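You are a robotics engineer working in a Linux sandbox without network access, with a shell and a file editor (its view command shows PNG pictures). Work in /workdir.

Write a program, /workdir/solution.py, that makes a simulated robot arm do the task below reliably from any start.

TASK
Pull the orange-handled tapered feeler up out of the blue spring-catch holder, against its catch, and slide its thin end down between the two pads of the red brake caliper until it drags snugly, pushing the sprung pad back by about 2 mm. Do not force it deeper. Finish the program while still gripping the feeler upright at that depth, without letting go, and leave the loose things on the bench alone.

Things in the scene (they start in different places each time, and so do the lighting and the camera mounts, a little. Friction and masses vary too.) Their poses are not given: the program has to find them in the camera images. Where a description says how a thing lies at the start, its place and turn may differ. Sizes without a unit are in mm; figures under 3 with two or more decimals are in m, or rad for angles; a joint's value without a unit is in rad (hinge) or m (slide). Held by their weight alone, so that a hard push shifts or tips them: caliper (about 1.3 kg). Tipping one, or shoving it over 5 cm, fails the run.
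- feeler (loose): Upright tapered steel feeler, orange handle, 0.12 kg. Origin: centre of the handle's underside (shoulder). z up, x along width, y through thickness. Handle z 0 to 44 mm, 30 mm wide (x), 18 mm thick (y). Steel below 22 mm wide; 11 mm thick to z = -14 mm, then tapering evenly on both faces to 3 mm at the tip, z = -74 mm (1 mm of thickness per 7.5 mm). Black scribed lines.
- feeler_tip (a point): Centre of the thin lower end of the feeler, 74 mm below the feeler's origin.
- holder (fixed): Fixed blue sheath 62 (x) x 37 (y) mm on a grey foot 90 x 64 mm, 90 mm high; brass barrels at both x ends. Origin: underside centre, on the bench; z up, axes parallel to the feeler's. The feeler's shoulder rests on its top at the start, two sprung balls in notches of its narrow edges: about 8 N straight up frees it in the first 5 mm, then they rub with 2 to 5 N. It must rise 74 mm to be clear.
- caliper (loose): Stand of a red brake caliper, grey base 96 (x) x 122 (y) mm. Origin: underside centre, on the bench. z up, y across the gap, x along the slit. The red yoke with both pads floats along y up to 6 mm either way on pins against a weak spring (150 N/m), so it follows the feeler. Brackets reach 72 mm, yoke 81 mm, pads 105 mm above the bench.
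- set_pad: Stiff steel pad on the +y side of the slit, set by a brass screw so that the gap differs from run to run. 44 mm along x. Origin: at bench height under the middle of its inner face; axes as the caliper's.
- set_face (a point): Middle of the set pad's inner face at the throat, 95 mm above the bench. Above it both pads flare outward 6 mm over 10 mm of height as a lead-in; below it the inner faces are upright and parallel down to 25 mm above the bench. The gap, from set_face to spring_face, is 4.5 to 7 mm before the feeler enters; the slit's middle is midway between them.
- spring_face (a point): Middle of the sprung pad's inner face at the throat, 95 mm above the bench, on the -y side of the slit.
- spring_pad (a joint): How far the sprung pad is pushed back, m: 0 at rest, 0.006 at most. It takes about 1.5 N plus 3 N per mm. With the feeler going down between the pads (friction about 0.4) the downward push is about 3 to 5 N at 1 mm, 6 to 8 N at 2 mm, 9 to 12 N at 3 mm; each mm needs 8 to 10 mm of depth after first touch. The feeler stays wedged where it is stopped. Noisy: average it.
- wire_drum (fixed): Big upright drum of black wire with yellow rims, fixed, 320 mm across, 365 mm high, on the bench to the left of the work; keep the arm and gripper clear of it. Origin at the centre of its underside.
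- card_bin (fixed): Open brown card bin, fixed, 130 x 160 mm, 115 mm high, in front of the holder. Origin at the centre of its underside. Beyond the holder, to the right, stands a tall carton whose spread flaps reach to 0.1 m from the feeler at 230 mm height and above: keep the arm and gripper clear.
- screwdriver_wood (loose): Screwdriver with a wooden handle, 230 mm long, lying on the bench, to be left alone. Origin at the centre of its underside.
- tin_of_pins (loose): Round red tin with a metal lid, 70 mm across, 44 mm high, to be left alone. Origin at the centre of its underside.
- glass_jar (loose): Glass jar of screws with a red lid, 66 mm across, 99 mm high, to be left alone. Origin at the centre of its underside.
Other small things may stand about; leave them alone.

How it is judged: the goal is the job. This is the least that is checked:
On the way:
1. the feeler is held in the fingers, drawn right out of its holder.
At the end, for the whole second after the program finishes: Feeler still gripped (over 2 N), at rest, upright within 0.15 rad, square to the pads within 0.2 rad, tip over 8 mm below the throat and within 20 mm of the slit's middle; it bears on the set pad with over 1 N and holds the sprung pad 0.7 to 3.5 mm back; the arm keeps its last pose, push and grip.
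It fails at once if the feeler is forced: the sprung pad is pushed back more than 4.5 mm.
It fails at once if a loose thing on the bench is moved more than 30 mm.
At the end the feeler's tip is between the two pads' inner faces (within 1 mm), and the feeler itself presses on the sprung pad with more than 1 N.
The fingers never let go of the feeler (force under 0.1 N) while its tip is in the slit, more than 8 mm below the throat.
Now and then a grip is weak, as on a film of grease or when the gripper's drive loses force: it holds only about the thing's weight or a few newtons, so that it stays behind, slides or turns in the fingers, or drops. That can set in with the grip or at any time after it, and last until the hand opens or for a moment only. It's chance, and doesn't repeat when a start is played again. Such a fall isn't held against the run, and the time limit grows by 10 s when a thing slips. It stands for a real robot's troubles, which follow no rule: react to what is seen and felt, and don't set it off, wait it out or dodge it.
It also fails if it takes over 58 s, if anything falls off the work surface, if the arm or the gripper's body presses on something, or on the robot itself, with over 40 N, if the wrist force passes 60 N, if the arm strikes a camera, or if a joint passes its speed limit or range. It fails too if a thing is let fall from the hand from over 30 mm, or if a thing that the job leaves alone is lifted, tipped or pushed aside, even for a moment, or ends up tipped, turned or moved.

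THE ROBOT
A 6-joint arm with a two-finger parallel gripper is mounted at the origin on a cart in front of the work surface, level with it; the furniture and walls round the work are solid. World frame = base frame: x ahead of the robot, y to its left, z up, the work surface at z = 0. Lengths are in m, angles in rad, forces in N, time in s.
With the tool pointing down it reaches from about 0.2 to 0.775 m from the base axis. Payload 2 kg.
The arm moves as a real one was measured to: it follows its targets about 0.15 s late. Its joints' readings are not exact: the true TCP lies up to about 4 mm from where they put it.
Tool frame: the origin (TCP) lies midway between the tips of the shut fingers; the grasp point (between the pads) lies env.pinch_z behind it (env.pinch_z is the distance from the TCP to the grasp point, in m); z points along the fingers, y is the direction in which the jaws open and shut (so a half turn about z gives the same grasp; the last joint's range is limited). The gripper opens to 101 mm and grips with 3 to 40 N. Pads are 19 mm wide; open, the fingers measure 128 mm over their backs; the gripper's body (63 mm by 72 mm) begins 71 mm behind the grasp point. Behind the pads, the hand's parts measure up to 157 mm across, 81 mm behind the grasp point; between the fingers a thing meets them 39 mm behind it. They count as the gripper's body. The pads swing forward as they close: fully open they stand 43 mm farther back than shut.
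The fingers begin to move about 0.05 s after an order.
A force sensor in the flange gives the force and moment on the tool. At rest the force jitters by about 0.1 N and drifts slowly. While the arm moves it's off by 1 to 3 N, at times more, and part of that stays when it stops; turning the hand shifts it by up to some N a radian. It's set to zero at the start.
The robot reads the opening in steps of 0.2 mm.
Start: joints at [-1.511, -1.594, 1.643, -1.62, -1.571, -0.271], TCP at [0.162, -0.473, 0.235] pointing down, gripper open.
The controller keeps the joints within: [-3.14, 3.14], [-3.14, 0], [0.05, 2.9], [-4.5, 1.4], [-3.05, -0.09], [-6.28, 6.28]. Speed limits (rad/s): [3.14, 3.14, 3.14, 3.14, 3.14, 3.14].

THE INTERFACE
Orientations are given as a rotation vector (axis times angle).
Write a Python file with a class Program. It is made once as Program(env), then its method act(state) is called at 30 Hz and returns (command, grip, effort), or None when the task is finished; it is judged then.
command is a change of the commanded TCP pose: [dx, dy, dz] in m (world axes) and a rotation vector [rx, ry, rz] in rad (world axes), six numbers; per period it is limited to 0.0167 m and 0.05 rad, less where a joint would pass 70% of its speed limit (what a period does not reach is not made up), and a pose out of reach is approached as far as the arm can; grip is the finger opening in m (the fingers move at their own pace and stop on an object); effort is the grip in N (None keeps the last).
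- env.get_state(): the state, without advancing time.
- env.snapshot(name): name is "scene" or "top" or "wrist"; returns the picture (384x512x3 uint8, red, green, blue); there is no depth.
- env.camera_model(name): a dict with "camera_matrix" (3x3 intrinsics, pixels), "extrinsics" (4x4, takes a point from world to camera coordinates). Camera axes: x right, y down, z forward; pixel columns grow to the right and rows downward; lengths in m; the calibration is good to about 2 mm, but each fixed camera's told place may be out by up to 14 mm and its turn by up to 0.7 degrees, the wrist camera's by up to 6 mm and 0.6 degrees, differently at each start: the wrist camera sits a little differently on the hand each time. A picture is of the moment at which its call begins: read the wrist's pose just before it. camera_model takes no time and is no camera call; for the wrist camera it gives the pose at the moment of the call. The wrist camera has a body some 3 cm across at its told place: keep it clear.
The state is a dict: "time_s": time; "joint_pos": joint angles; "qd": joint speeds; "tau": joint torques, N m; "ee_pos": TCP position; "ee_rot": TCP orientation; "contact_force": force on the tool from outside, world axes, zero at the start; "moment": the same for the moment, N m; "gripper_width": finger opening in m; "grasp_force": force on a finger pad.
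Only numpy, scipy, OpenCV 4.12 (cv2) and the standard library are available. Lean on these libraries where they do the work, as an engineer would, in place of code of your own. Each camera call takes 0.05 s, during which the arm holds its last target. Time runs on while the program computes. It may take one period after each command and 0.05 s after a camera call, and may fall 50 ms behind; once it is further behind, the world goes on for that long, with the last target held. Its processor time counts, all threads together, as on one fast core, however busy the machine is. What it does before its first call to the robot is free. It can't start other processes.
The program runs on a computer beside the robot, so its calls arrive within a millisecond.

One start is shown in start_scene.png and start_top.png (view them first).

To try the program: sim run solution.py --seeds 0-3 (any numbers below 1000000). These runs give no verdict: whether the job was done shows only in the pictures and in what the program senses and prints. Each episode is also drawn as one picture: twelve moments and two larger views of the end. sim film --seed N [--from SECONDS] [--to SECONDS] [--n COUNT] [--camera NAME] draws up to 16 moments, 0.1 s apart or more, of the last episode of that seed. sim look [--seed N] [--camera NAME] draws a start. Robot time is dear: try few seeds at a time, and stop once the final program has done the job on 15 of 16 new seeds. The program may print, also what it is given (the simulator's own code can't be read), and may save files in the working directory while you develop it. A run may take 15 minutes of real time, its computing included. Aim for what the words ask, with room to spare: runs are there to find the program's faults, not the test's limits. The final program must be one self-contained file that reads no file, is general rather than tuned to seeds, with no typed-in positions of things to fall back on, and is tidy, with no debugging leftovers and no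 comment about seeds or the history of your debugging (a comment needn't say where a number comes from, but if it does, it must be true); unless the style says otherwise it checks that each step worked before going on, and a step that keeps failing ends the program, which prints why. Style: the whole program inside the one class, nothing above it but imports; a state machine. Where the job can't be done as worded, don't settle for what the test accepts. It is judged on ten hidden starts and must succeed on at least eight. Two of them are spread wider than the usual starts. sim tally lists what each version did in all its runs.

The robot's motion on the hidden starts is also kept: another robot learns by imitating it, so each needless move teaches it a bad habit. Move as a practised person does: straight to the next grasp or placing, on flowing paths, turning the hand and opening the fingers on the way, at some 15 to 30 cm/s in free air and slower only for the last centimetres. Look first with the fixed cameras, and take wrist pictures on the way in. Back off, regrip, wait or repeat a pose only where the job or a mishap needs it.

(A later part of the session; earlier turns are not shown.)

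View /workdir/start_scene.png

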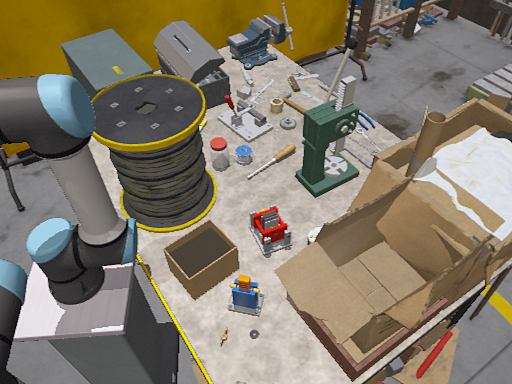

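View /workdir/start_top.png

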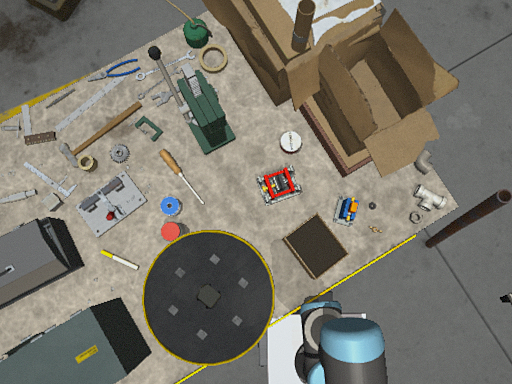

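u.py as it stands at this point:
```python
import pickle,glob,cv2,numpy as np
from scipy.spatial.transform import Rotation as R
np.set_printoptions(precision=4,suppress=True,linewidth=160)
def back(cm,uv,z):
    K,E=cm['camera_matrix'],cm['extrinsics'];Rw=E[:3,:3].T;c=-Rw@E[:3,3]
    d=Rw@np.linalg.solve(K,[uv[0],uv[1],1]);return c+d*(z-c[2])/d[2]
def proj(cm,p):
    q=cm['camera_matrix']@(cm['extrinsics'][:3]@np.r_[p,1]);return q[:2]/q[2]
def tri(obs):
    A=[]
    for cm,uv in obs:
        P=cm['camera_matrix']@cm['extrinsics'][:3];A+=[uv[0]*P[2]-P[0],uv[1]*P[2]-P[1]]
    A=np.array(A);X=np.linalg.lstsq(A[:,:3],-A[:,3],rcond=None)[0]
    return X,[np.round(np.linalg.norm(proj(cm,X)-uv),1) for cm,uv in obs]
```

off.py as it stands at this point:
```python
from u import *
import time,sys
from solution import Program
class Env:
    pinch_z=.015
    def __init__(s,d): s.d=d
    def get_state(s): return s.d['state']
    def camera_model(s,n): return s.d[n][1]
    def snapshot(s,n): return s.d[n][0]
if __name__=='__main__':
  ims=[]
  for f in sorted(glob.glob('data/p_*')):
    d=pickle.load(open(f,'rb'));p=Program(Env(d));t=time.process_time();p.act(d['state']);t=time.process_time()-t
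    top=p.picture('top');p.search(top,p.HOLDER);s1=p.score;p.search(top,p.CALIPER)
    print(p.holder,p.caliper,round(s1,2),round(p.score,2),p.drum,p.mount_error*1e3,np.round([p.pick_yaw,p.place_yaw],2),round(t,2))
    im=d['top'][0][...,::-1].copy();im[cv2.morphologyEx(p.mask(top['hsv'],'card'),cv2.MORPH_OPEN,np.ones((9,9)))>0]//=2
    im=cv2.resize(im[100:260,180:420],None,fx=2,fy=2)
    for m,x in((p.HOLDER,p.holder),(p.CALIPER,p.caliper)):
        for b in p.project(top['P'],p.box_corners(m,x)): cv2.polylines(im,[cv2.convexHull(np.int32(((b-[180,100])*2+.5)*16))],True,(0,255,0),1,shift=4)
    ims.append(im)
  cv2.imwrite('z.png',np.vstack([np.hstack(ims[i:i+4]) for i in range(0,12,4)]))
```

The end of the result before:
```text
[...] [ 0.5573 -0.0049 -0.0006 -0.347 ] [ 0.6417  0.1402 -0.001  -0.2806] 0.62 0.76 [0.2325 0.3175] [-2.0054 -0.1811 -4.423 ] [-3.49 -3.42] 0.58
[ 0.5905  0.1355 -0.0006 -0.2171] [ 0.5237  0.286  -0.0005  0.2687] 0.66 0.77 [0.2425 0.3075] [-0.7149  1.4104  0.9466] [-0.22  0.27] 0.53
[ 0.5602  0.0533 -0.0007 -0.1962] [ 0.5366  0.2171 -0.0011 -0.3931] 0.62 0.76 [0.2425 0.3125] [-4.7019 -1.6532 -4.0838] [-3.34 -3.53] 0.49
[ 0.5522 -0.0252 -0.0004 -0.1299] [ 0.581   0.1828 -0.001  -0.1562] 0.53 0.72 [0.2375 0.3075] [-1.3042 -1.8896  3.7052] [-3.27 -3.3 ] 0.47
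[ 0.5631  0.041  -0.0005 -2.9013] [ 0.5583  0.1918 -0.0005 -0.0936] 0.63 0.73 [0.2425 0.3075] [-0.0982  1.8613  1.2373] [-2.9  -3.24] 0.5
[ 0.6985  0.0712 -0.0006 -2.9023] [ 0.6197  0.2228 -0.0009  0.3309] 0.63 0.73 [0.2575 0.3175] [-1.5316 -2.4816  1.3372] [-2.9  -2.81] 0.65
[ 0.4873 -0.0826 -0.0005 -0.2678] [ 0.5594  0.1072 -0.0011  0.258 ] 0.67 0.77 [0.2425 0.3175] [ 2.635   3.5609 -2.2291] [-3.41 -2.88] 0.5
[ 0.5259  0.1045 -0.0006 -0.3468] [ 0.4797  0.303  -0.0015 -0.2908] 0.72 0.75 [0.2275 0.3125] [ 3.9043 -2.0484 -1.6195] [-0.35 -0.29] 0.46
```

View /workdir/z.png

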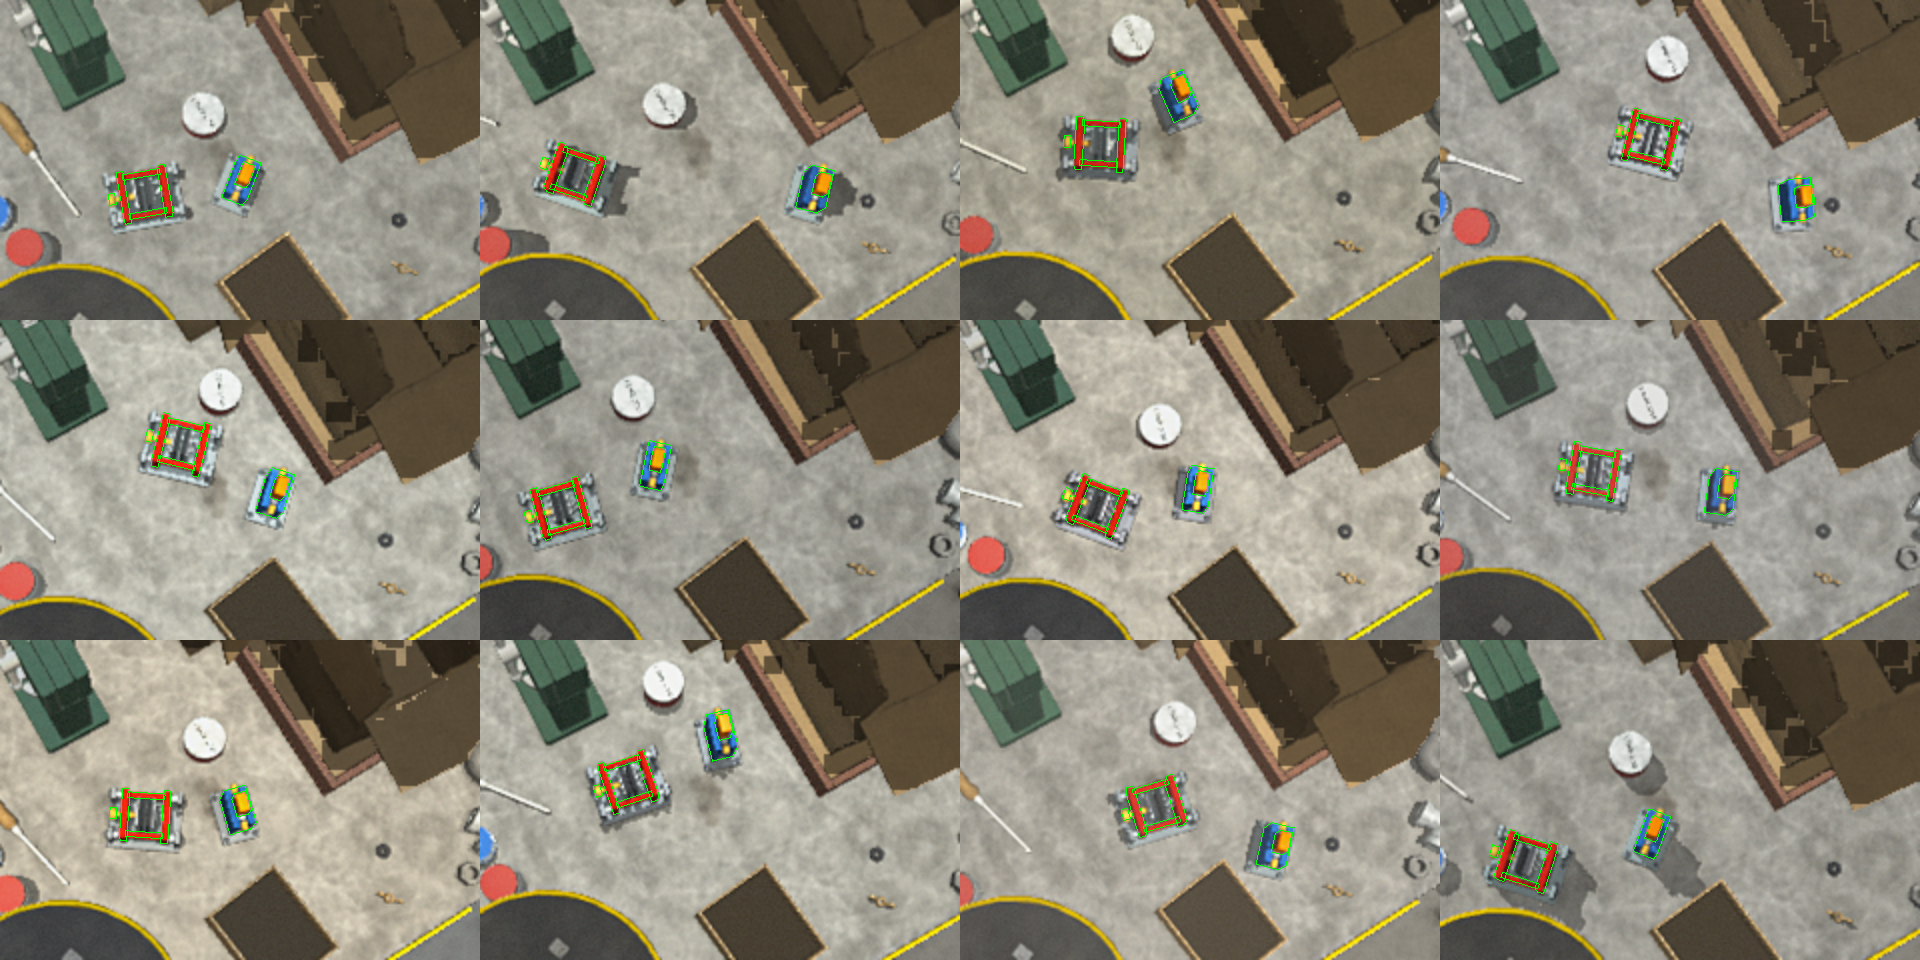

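```bash
cd /workdir; cat > devtail.py <<'E'


import pickle, time, os
Base = Program
class Spy:
    def __init__(s, env): s.e=env; s.pinch_z=env.pinch_z; s.pics=[]
    def get_state(s): s.st=s.e.get_state(); return s.st
    def camera_model(s,n): s.cm=s.e.camera_model(n); return s.cm
    def snapshot(s,n):
        im=s.e.snapshot(n); s.pics.append((n,im,s.cm,s.st)); return im
class Program(Base):
    def __init__(s, env):
        s.spy=Spy(env); s.log=[]; s.notes=[]; s.last=None
        np.set_printoptions(precision=4,suppress=True,linewidth=170)
        s.name='data/r_%d.pkl'%(time.time()*1000%1e9); print(s.name)
        Base.__init__(s,s.spy)
    def note(s,*a): print(' ',round(s.now['time_s'],2),*a)
    def save(s): pickle.dump((s.spy.pics,s.log,s.mount_error),open(s.name,'wb'))
    def act(s,st):
        try: r=Base.act(s,st)
        except Exception:
            s.save(); raise
        nm=s.steps.__name__ if s.steps else None
        if nm!=s.last: print(round(st['time_s'],2),nm,st['ee_pos'],st['contact_force'],round(st['grasp_force'],1),st['gripper_width']); s.last=nm
        s.log.append((st,s.target.copy(),nm))
        if r is None: s.save()
        return r
E
cat > go.sh <<'E'
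cat solution.py devtail.py > dev.py; sim run dev.py --seeds $1
E
cat > pl.py <<'E'
from u import *
import sys
import matplotlib; matplotlib.use('Agg'); import matplotlib.pyplot as plt
fs=sys.argv[1:];fig,ax=plt.subplots(len(fs),2,figsize=(20,4*len(fs)),squeeze=False)
for f,a in zip(fs,ax):
    P,L,m=pickle.load(open(f,'rb'));t=np.array([l[0]['time_s'] for l in L]);F=np.array([l[0]['contact_force'] for l in L]);z=np.array([l[0]['ee_pos'][2] for l in L])
    a[0].plot(t,F);a[0].plot(t,[l[0]['grasp_force']/4 for l in L],'k');a[0].plot(t,z*50,'m');a[0].grid();a[0].set_title(f)
    k=np.array([l[2]=='insert' for l in L]);a[1].plot(-z[k]*1e3,F[k],'.-');a[1].grid()
plt.tight_layout();plt.savefig('z.png',dpi=90)
E
python3 -c "import matplotlib"; sh go.sh 0-2
```

```text
seed 0: ran (14.18 s, 0.15 s of it while the program computed)
  peaks (forces smoothed over 0.04 s; joint_speed as a share of its limit): {'wrist_N': 6.04, 'joint_speed': 0.56}
  printed:
    data/r_217494812.pkl
    0.0 survey [ 0.1624 -0.4729  0.235 ] [0. 0. 0.] 0.0 0.100868
    0.28 reach [ 0.1624 -0.4729  0.235 ] [ 0.0722 -0.2533  0.1223] 0.0 0.100868
      2.52 match 0.5548949837684631 [ 0.5566  0.0651 -0.0006 -0.371 ]
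      2.52 fit [ 0.5555  0.0645 -0.0002 -0.4062] [ 0.5555  0.0645 -0.0002 -0.4062] 15.513645193117952
      2.8 match 0.7637186050415039 [ 0.5578  0.0646 -0.0006 -0.371 ]
      2.8 fit [ 0.5571  0.0651 -0.0032 -0.3868] [ 0.5571  0.0651 -0.0032 -0.3868] 0.6053356317082752
      3.05 match 0.8331810235977173 [ 0.5571  0.0651 -0.0032 -0.3868]
      3.05 fit [ 0.5557  0.065  -0.0014 -0.3898] [ 0.5563  0.0649 -0.0023 -0.3898] 0.49793449378442745
    4.1 grasp [0.5562 0.0649 0.0974] [ 1.8786 -8.56    0.0189] 0.0 0.044923
    4.77 pull [0.5565 0.0649 0.0969] [ 1.5122 -8.4487  2.5557] 35.4 0.017201
    6.08 carry [0.5564 0.0649 0.1743] [ 2.0363 -7.9516 -1.7348] 36.0 0.017034
      6.63 match 0.7729672789573669 [ 0.5304  0.2212 -0.0002  0.1686]
      6.63 fit [0.5312 0.2201 0.0008 0.1754] [0.5312 0.2201 0.0008 0.1754] 0.2637729602927479
      6.88 match 0.8328267335891724 [0.5312 0.2201 0.0008 0.1754]
      6.88 fit [0.5313 0.2204 0.0012 0.1759] [0.5313 0.2203 0.0009 0.1757] 0.39890219840595975
      7.17 match 0.7900470495223999 [0.5313 0.2203 0.0009 0.1757]
      7.17 fit [0.5314 0.2211 0.0002 0.1736] [0.5314 0.2206 0.0003 0.1743] 0.6326552520206832
    7.72 insert [0.5313 0.2205 0.193 ] [ 4.0855 -6.026  -1.0982] 36.0 0.017034
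    12.83 None [0.5317 0.2207 0.1269] [ 3.2444 -6.0119  6.2489] 37.0 0.017034
seed 1: ran (14.4 s, 0.1 s of it while the program computed)
  peaks (forces smoothed over 0.04 s; joint_speed as a share of its limit): {'wrist_N': 7.87, 'joint_speed': 0.43}
  printed:
    data/r_217494784.pkl
    0.0 survey [ 0.1624 -0.4729  0.235 ] [0. 0. 0.] 0.0 0.100868
    0.23 reach [ 0.1624 -0.4729  0.235 ] [ 0.0516 -0.1926  0.0688] 0.0 0.100868
      2.73 match 0.8018069863319397 [ 0.6662  0.0751 -0.0005 -2.7547]
      2.73 fit [ 0.6644  0.0762  0.0006 -2.7771] [ 0.6644  0.0762  0.0006 -2.7771] 0.44591117372293354
      3.02 match 0.7078440189361572 [ 0.6669  0.0774  0.0006 -2.7771]
      3.02 fit [ 0.7367  0.099  -0.0953 -2.5725] [ 0.7237  0.0946 -0.068  -2.6511] 4.635167965900868
      3.3 match 0.5514176487922668 [ 0.6666  0.077   0.0006 -2.7771]
      3.3 fit [ 0.7067  0.0857 -0.0693 -2.5961] [ 0.6638  0.0758  0.0007 -2.7794] 15.245657715906866
    4.32 grasp [0.6644 0.0762 0.1005] [-4.3837  0.7996  0.2558] 0.0 0.044923
    4.98 pull [0.6646 0.0762 0.0998] [-5.1205  0.4838  2.3451] 36.0 0.017201
    6.3 carry [0.6645 0.0762 0.1772] [-4.4529  0.8714 -1.8263] 35.9 0.017034
      6.88 match 0.6107680797576904 [ 0.5881  0.2067 -0.0012 -0.0777]
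      6.88 fit [ 0.5882  0.2061 -0.0047 -0.0643] [ 0.5882  0.2061 -0.0047 -0.0643] 2.390325833797011
      7.13 match 0.7532404065132141 [ 0.5877  0.2017 -0.0012 -0.0777]
      7.13 fit [ 0.5877  0.2031 -0.0011 -0.0695] [ 0.5877  0.2031 -0.0011 -0.0695] 0.8943614518987459
      7.42 match 0.7040510773658752 [ 0.5877  0.2021 -0.0011 -0.0695]
      7.42 fit [ 0.5869  0.202   0.0011 -0.0728] [ 0.5871  0.2023  0.0008 -0.0707] 0.7237555381604466
    7.93 insert [0.5869 0.2026 0.1936] [-4.9313  1.8201 -1.1062] 35.7 0.017034
    13.05 None [0.5875 0.2025 0.1275] [-5.7692  1.8711  8.9611] 37.1 0.017034
seed 2: ran (14.38 s, 0.08 s of it while the program computed)
  peaks (forces smoothed over 0.04 s; joint_speed as a share of its limit): {'wrist_N': 7.53, 'joint_speed': 0.61}
  printed:
    data/r_217494664.pkl
    0.0 survey [ 0.1624 -0.4729  0.235 ] [0. 0. 0.] 0.0 0.100868
    0.22 reach [ 0.1624 -0.4729  0.235 ] [-0.0435  0.1757  0.0927] 0.0 0.100868
      1.92 match 0.6972873210906982 [ 0.5156 -0.0985 -0.0007 -0.2875]
      1.92 fit [ 0.521  -0.0971 -0.0111 -0.3216] [ 0.521  -0.0971 -0.0111 -0.3216] 6.211936589327763
      2.23 match 0.8259909152984619 [ 0.5154 -0.0984 -0.0007 -0.2875]
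      2.23 fit [ 0.5174 -0.0984 -0.0042 -0.3332] [ 0.5174 -0.0984 -0.0042 -0.3332] 0.6848841719012775
      2.48 match 0.8287068009376526 [ 0.5157 -0.1001 -0.0042 -0.3332]
      2.48 fit [ 0.516  -0.099  -0.0036 -0.3389] [ 0.5163 -0.0988 -0.0036 -0.3392] 0.3690515947665336
    3.5 grasp [ 0.5162 -0.0988  0.0963] [-2.009  -0.469   0.3869] 0.0 0.044923
    4.17 pull [ 0.5163 -0.0995  0.0957] [-4.9183 -4.2011  5.3739] 35.0 0.017201
    5.48 carry [ 0.5163 -0.0988  0.1729] [-2.4604  0.3845 -1.5411] 36.2 0.017034
      6.83 match 0.6419309973716736 [ 0.5506  0.2905 -0.0004 -0.3525]
      6.83 fit [ 0.5505  0.2898  0.0019 -0.356 ] [ 0.5505  0.2898  0.0019 -0.356 ] 0.5217112245460349
      7.08 match 0.7775910496711731 [ 0.5492  0.2892  0.0019 -0.356 ]
      7.08 fit [ 0.5501  0.289   0.0007 -0.3675] [ 0.55    0.2893  0.0023 -0.3624] 0.7970415775445758
      7.37 match 0.7908056378364563 [ 0.5487  0.2887  0.0023 -0.3624]
      7.37 fit [ 0.5492  0.2886  0.0011 -0.3633] [ 0.5496  0.289   0.0024 -0.3629] 0.8015199889312186
    7.92 insert [0.5495 0.2889 0.1949] [-2.3435 -0.4559 -1.1183] 36.2 0.017034
    13.03 None [0.5499 0.2891 0.129 ] [-2.2564 -0.858   6.6988] 37.2 0.017034
seed 0 drawn, picture: /workdir/pics/film_17_0.png
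seed 1 drawn, picture: /workdir/pics/film_17_1.png
seed 2 drawn, picture: /workdir/pics/film_17_2.png
3 run
Traceback (most recent call last):
  File "<string>", line 1, in <module>
    import matplotlib
ModuleNotFoundError: No module named 'matplotlib'
```

```bash
cd /workdir; cat > pl.py <<'E'
from u import *
import sys
def plot(x,ys,lo,hi,xs,title,W=950,H=380):
    im=np.full((H,W,3),255,np.uint8)
    if len(x)<2: return im
    X=lambda v:(v-x.min())/(np.ptp(x)+1e-9)*(W-40)+30;Y=lambda v:H-15-(v-lo)/(hi-lo)*(H-25)
    for v in range(lo,hi+1,2): cv2.line(im,(30,int(Y(v))),(W,int(Y(v))),(220,)*3);cv2.putText(im,str(v),(0,int(Y(v))+4),0,.4,0)
    for v in np.arange(np.ceil(x.min()/xs)*xs,x.max(),xs): cv2.line(im,(int(X(v)),0),(int(X(v)),H-15),(220,)*3);cv2.putText(im,'%g'%v,(int(X(v))-8,H-2),0,.4,0)
    for y,c in zip(ys,[(255,120,0),(0,170,0),(0,0,255),(0,0,0),(255,0,255),(0,160,200)]): cv2.polylines(im,[np.int32(np.c_[X(x),Y(y)])],False,c,1,cv2.LINE_AA)
    cv2.putText(im,title,(40,20),0,.5,0);return im
rows=[];W=[]
for f in sys.argv[1:]:
    P,L,m=pickle.load(open(f,'rb'));t=np.array([l[0]['time_s'] for l in L]);F=np.array([l[0]['contact_force'] for l in L]);z=np.array([l[0]['ee_pos'][2] for l in L])
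    i0=[l[2] for l in L].index('grasp');k=np.array([l[2]=='insert' for l in L]);F=F-F[i0]*[1,1,0]
    rows.append(np.hstack([plot(t[i0-20:],[v[i0-20:] for v in [*F.T,np.array([l[0]['grasp_force']/4 for l in L]),z*50]],-14,14,1,f),plot(-z[k]*1e3,F[k].T,-4,12,10,'')]))
    w=[p[1][...,::-1].copy() for p in P if p[0]=='wrist'][1:]
    for im,p in zip(w,[p for p in P if p[0]=='wrist'][1:]): cv2.putText(im,'%.2f'%p[3]['time_s'],(5,20),0,.7,(0,255,0),2)
    w+=[w[0]*0]*(-len(w)%4);cv2.imwrite('w%d.png'%len(rows),np.vstack([np.hstack(w[i:i+4]) for i in range(0,len(w),4)]))
cv2.imwrite('z.png',np.vstack(rows))
E
python3 pl.py data/r_217494812.pkl data/r_217494784.pkl data/r_217494664.pkl
```

View /workdir/z.png

View /workdir/w2.png

View /workdir/pics/film_17_2.png

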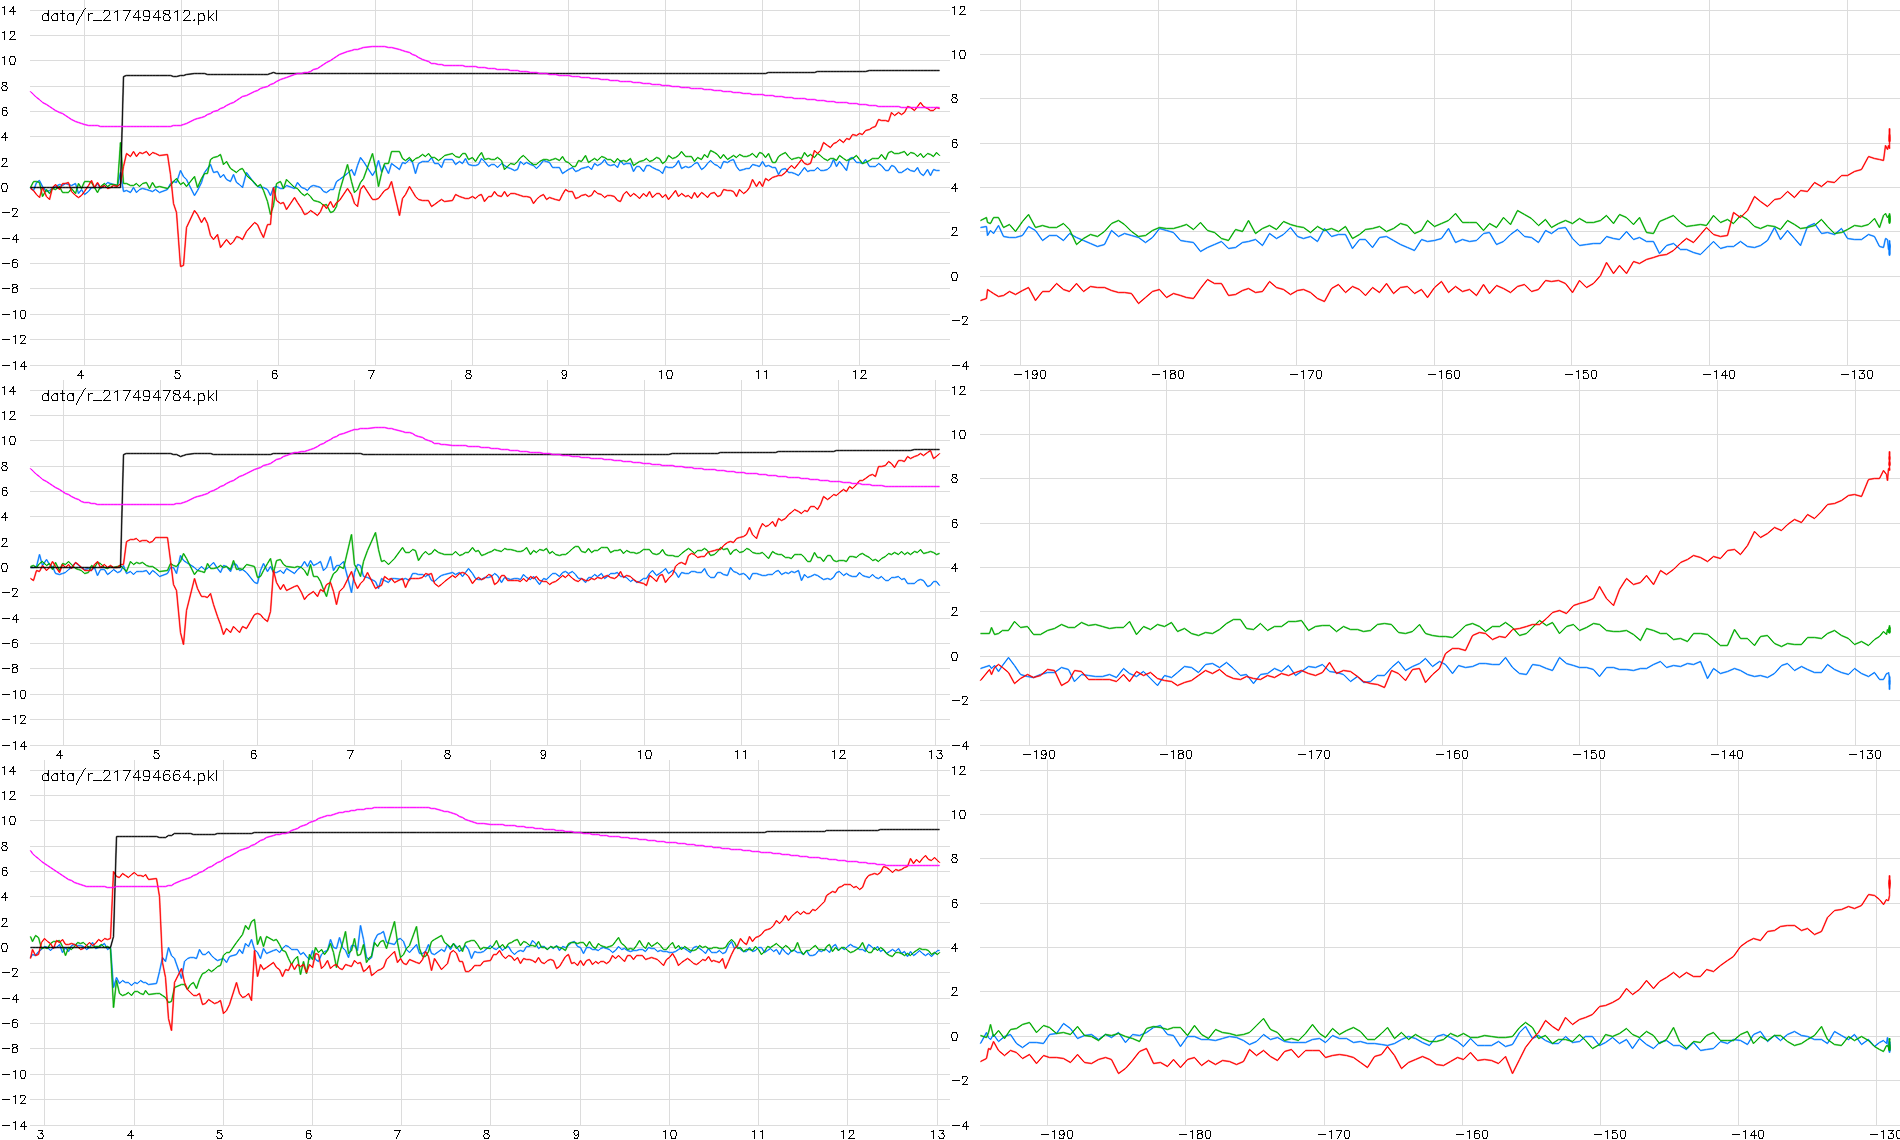

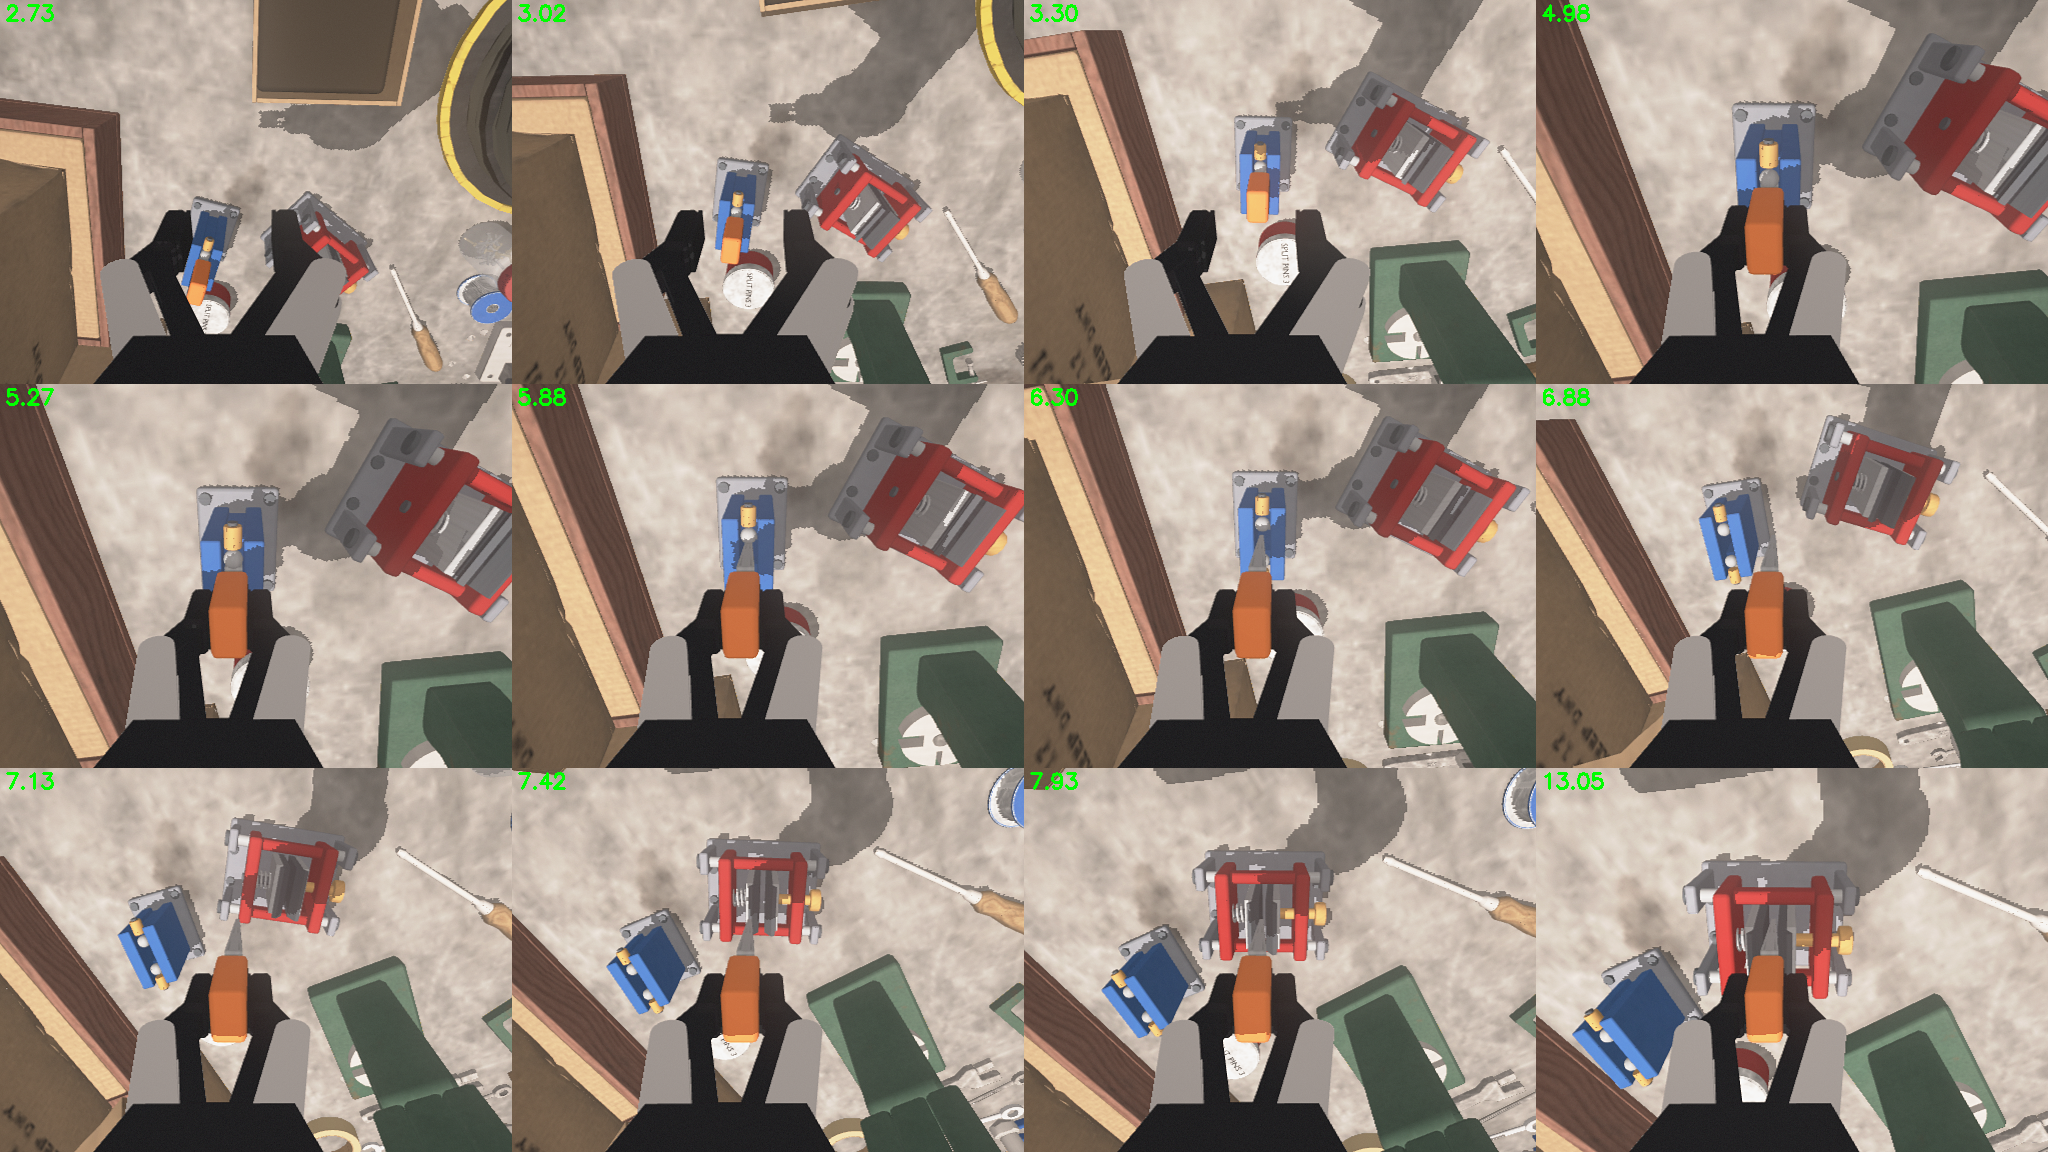

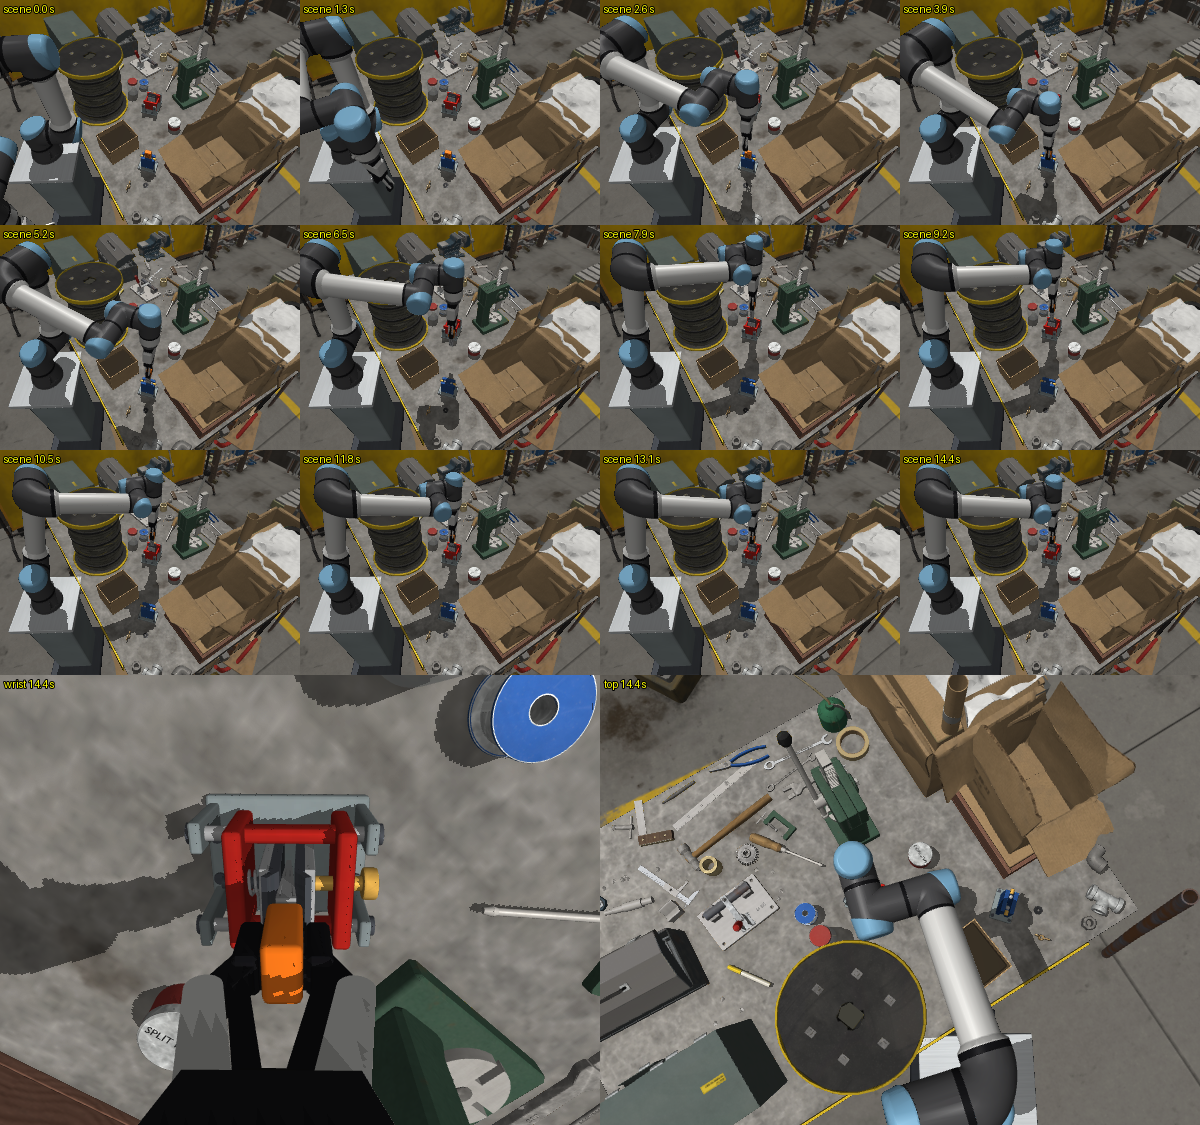

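```bash
cd /workdir; cat > rect.py <<'E'
from off import *
def view(p,pic):
    p.env=Env({'state':pic[3],pic[0]:(pic[1],pic[2])});return p.picture(pic[0])
def rect(p,pic,c,z,f=20):
    v=view(p,pic);xs,ys=np.meshgrid(np.arange(-30*f,10*f)/f/1e3,np.arange(-22*f,22*f)/f/1e3,indexing='ij')
    W=R.from_euler('z',c[3]).apply(np.c_[xs.ravel(),ys.ravel(),xs.ravel()*0+z])+c[:3]
    uv=p.project(v['P'],W).astype(np.float32).reshape(*xs.shape,2)
    im=cv2.remap(pic[1],uv[...,0],uv[...,1],cv2.INTER_CUBIC)[...,::-1];im=cv2.convertScaleAbs(im,alpha=1.6)
    for y in range(0,44): cv2.line(im,(y*f,0),(y*f,20 if (y-22)%5==0 else 8),(0,255,0))
    return im[:560]
if __name__=='__main__':
  o=[]
  for f,c in [('812',[0.5314,0.2206,0.0003,0.1743]),('784',[0.5871,0.2023,0.0008,-0.0707]),('664',[0.5496,0.289,0.0024,-0.3629])]:
    P,L,m=pickle.load(open('data/r_217494%s.pkl'%f,'rb'));p=Program(Env(0));p.mount_error=m
    o.append(np.hstack([rect(p,P[i],np.array(c),.095) for i in(-2,-1)]))
  cv2.imwrite('z.png',np.vstack(o))
E
python3 rect.py
python3 -c "
from u import *
P,L,m=pickle.load(open('data/r_217494784.pkl','rb'))
h=cv2.cvtColor(P[4][1],cv2.COLOR_RGB2HSV)
for v in range(110,230,8): print(v,*h[v,212:250:4])
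h=cv2.cvtColor(P[-2][1],cv2.COLOR_RGB2HSV)
for v in range(85,280,10): print(v,*h[v,196:290:8])
"
```

View /workdir/z.png

```text
110 [ 14  31 216] [ 16  28 221] [ 17  29 219] [ 14  32 206] [ 14  32 208] [ 16  31 216] [ 16  29 219] [ 14  29 219] [ 12  35 213] [ 13  39 197]
118 [173   6 181] [162   7 185] [165   6 179] [160   8 184] [160   4 179] [168   7 180] [170   4 176] [150   7 172] [165   6 170] [156   8 164]
126 [158   6 162] [150   5 151] [165   6 164] [165   7 208] [143   5 205] [165   7 208] [158   6 159] [170   6 129] [170   6 124] [156   7 193]
134 [162   6 199] [162   6 205] [170   7 213] [112  77 123] [112  78 121] [114  76 111] [126  10 122] [125  13 122] [124  15 117] [113  78 121]
142 [150   5 196] [160   4 203] [112  86 118] [113  82 122] [112  79 122] [113  74 114] [ 6 13 95] [113  81 119] [112  82 118] [112  84 121]
150 [150   7 191] [124   9 190] [114  82 122] [112  79 119] [113  84 119] [ 15 122 199] [ 15 116 174] [ 16 115 162] [114  79 120] [114  79 119]
158 [165   8 189] [109 124 216] [109 126 222] [109 125 220] [111  98 138] [ 16 130 223] [ 14 128 212] [ 15 130 214] [110 127 221] [109 125 220]
166 [167  10 184] [110 114 210] [109 123 221] [109 124 220] [113  96 138] [ 11   9 233] [ 10   7 233] [  3  17 151] [110 126 227] [109 123 222]
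174 [177  12 198] [111 100 204] [109 126 220] [110 129 224] [  9 156 182] [  9 149 180] [  9 150 180] [  9 151 182] [  9 155 176] [115  83 135]
182 [  3  14 197] [111 115 216] [110 124 222] [156  47 157] [  9 152 183] [  9 152 183] [  9 150 182] [  9 151 183] [  9 150 175] [116  81 135]
190 [ 11  36 215] [112  91 204] [110 126 223] [  9 162 187] [  9 163 204] [  9 156 180] [  9 157 190] [  9 153 182] [  9 144 150] [116  80 134]
198 [ 14  33 202] [115  45 185] [109 128 223] [ 17 143 249] [ 19 133 247] [ 19 135 247] [ 19 134 247] [ 19 133 247] [  9 162 170] [111 121 221]
206 [ 14  35 206] [140   9 168] [109 131 222] [ 17 147 249] [ 19 133 247] [ 19 135 247] [ 19 134 247] [ 19 136 247] [ 10 164 165] [110 123 221]
214 [ 15  22 231] [ 17  28 227] [ 15  34 224] [ 17 147 248] [ 19 137 247] [ 19 136 247] [ 18 136 247] [ 18 136 247] [  6  73 178] [112  52 186]
222 [ 16  24 226] [ 17  26 222] [ 17  26 226] [ 14  27 229] [ 14 136 245] [ 14 147 246] [ 14 147 247] [ 14 149 247] [ 12  34 212] [ 17  28 225]
85 [176  14 128] [162   7 183] [  0  12 127] [174  10 123] [174  10 123] [170   9 180] [174  10 125] [158   6 180] [170  13 122] [  0  10 122] [173   8 122] [165   8 121]
95 [176  14 126] [  1 123 126] [174  10 124] [  0  12 126] [  0  11 121] [171  15 121] [171  15 122] [175  13 120] [170  13 121] [173   9 120] [  2 128 120] [174  11 118]
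105 [  2 123 124] [  1 120 121] [  1 150 173] [  1 152 169] [  1 148 165] [  1 150 163] [  1 140 131] [  1 139 132] [  1 137 130] [  1 139 127] [  2 137 119] [  3  81 129]
115 [  1 164 227] [  2 141 136] [  1 153 167] [  1 144 173] [  1 170 192] [  1 153 148] [  2 143 123] [  1 145 120] [  2 145 121] [  2 142 122] [  2 146 138] [  1 142 133]
125 [  1 165 229] [  1 151 166] [  2 133 109] [171  15 122] [  6  19 133] [ 5 34 83] [ 0 18 86] [  8  22 129] [175  13 119] [  0  78 121] [  2 146 141] [  2 150 131]
135 [  1 165 226] [  1 162 187] [  1  92 116] [  9  14 179] [ 4 21 87] [177  32  79] [176  23  87] [176  20 102] [173  17 122] [  0  80 112] [  2 148 140] [  2 124 123]
145 [  1 167 230] [  1 165 201] [ 13   8 228] [174  10 130] [ 0 23 88] [ 3 32 79] [ 0 24 86] [  4  20 100] [ 15 130 179] [ 23 112 247] [  2 146 140] [ 10 128 152]
155 [  1 168 226] [  1 166 206] [  2 137 108] [175  14 111] [  0  15 101] [  7  18 130] [ 0 23 87] [  4  20 100] [177  19 122] [  2 123 124] [  1 163 225] [  0  42 128]
165 [  1 170 226] [  1 170 218] [  2 138 107] [162   6 198] [174  13  99] [  7  18 131] [ 4 24 85] [  5  12 124] [161  10 197] [  2 134 124] [  1 164 226] [169  11 185]
175 [  1 176 217] [  1 170 222] [  1 162 162] [  1 170 165] [ 10  18 129] [  6  19 131] [170  13 114] [  0  10 131] [  2 152 156] [  1 148 157] [  1 163 224] [  9  13 204]
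185 [  2 152 201] [  1 172 225] [ 16  30 180] [ 16  31 192] [ 10  15 153] [ 10  15 151] [ 13  36 196] [  5  20 151] [ 13  31 209] [ 19  24 227] [  1 164 226] [ 15  31 217]
195 [ 13  33 208] [ 12  35 210] [ 13  36 201] [ 10 167 174] [ 10 167 171] [ 10 165 175] [ 10 161 171] [ 13  37 202] [ 14  35 189] [ 13  33 207] [ 14  33 216] [ 16  28 221]
205 [ 13  30 135] [ 13  30 102] [ 15  29 196] [ 10 170 174] [ 10 165 176] [ 10 168 173] [ 10 163 169] [ 14  36 207] [14 33 99] [ 12  35 199] [ 13  34 213] [ 13  31 217]
215 [173  24  42] [ 0 12 41] [ 10 171 171] [ 10 170 176] [ 10 167 177] [ 10 166 175] [ 10 165 168] [ 8 55 56] [ 3 51 60] [ 5 49 63] [ 13  35 212] [ 13  32 210]
225 [10 21 37] [165  13  38] [ 10 172 197] [ 10 172 205] [ 10 172 206] [ 10 173 203] [ 10 170 179] [11 54 52] [ 5 55 56] [ 5 48 58] [ 14  33 204] [ 13  32 210]
235 [ 6 32 40] [15 38 40] [ 10 173 197] [ 10 173 205] [ 10 172 205] [ 10 173 203] [ 10 172 190] [11 56 50] [ 8 52 54] [ 6 46 56] [ 13  34 218] [ 12  32 199]
245 [150   8  34] [167  46  39] [ 11 172 194] [ 10 173 206] [ 10 175 203] [ 10 174 204] [ 10 172 191] [ 3 53 48] [ 3 44 52] [12 52 49] [ 0 34 53] [ 8 31 90]
255 [150  18  29] [173  29  35] [ 10 174 194] [ 10 174 204] [ 10 174 204] [ 10 173 205] [ 10 172 191] [176  43  47] [169  44  46] [ 0 33 47] [ 4 41 44] [ 12  24 160]
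265 [30  8 32] [ 0  6 42] [ 10 176 184] [ 10 176 201] [ 10 179 199] [ 17 144 251] [ 10 175 187] [170  29  52] [175  36  43] [ 4 39 46] [ 12  24 160] [ 12  24 161]
275 [10 23 33] [ 12   5 245] [ 15   6 244] [  8   9 233] [ 13  16 222] [ 10  50 117] [ 14  31 213] [ 0 24 42] [ 0 25 41] [176  43  42] [  9  21 160] [ 11  22 159]
```

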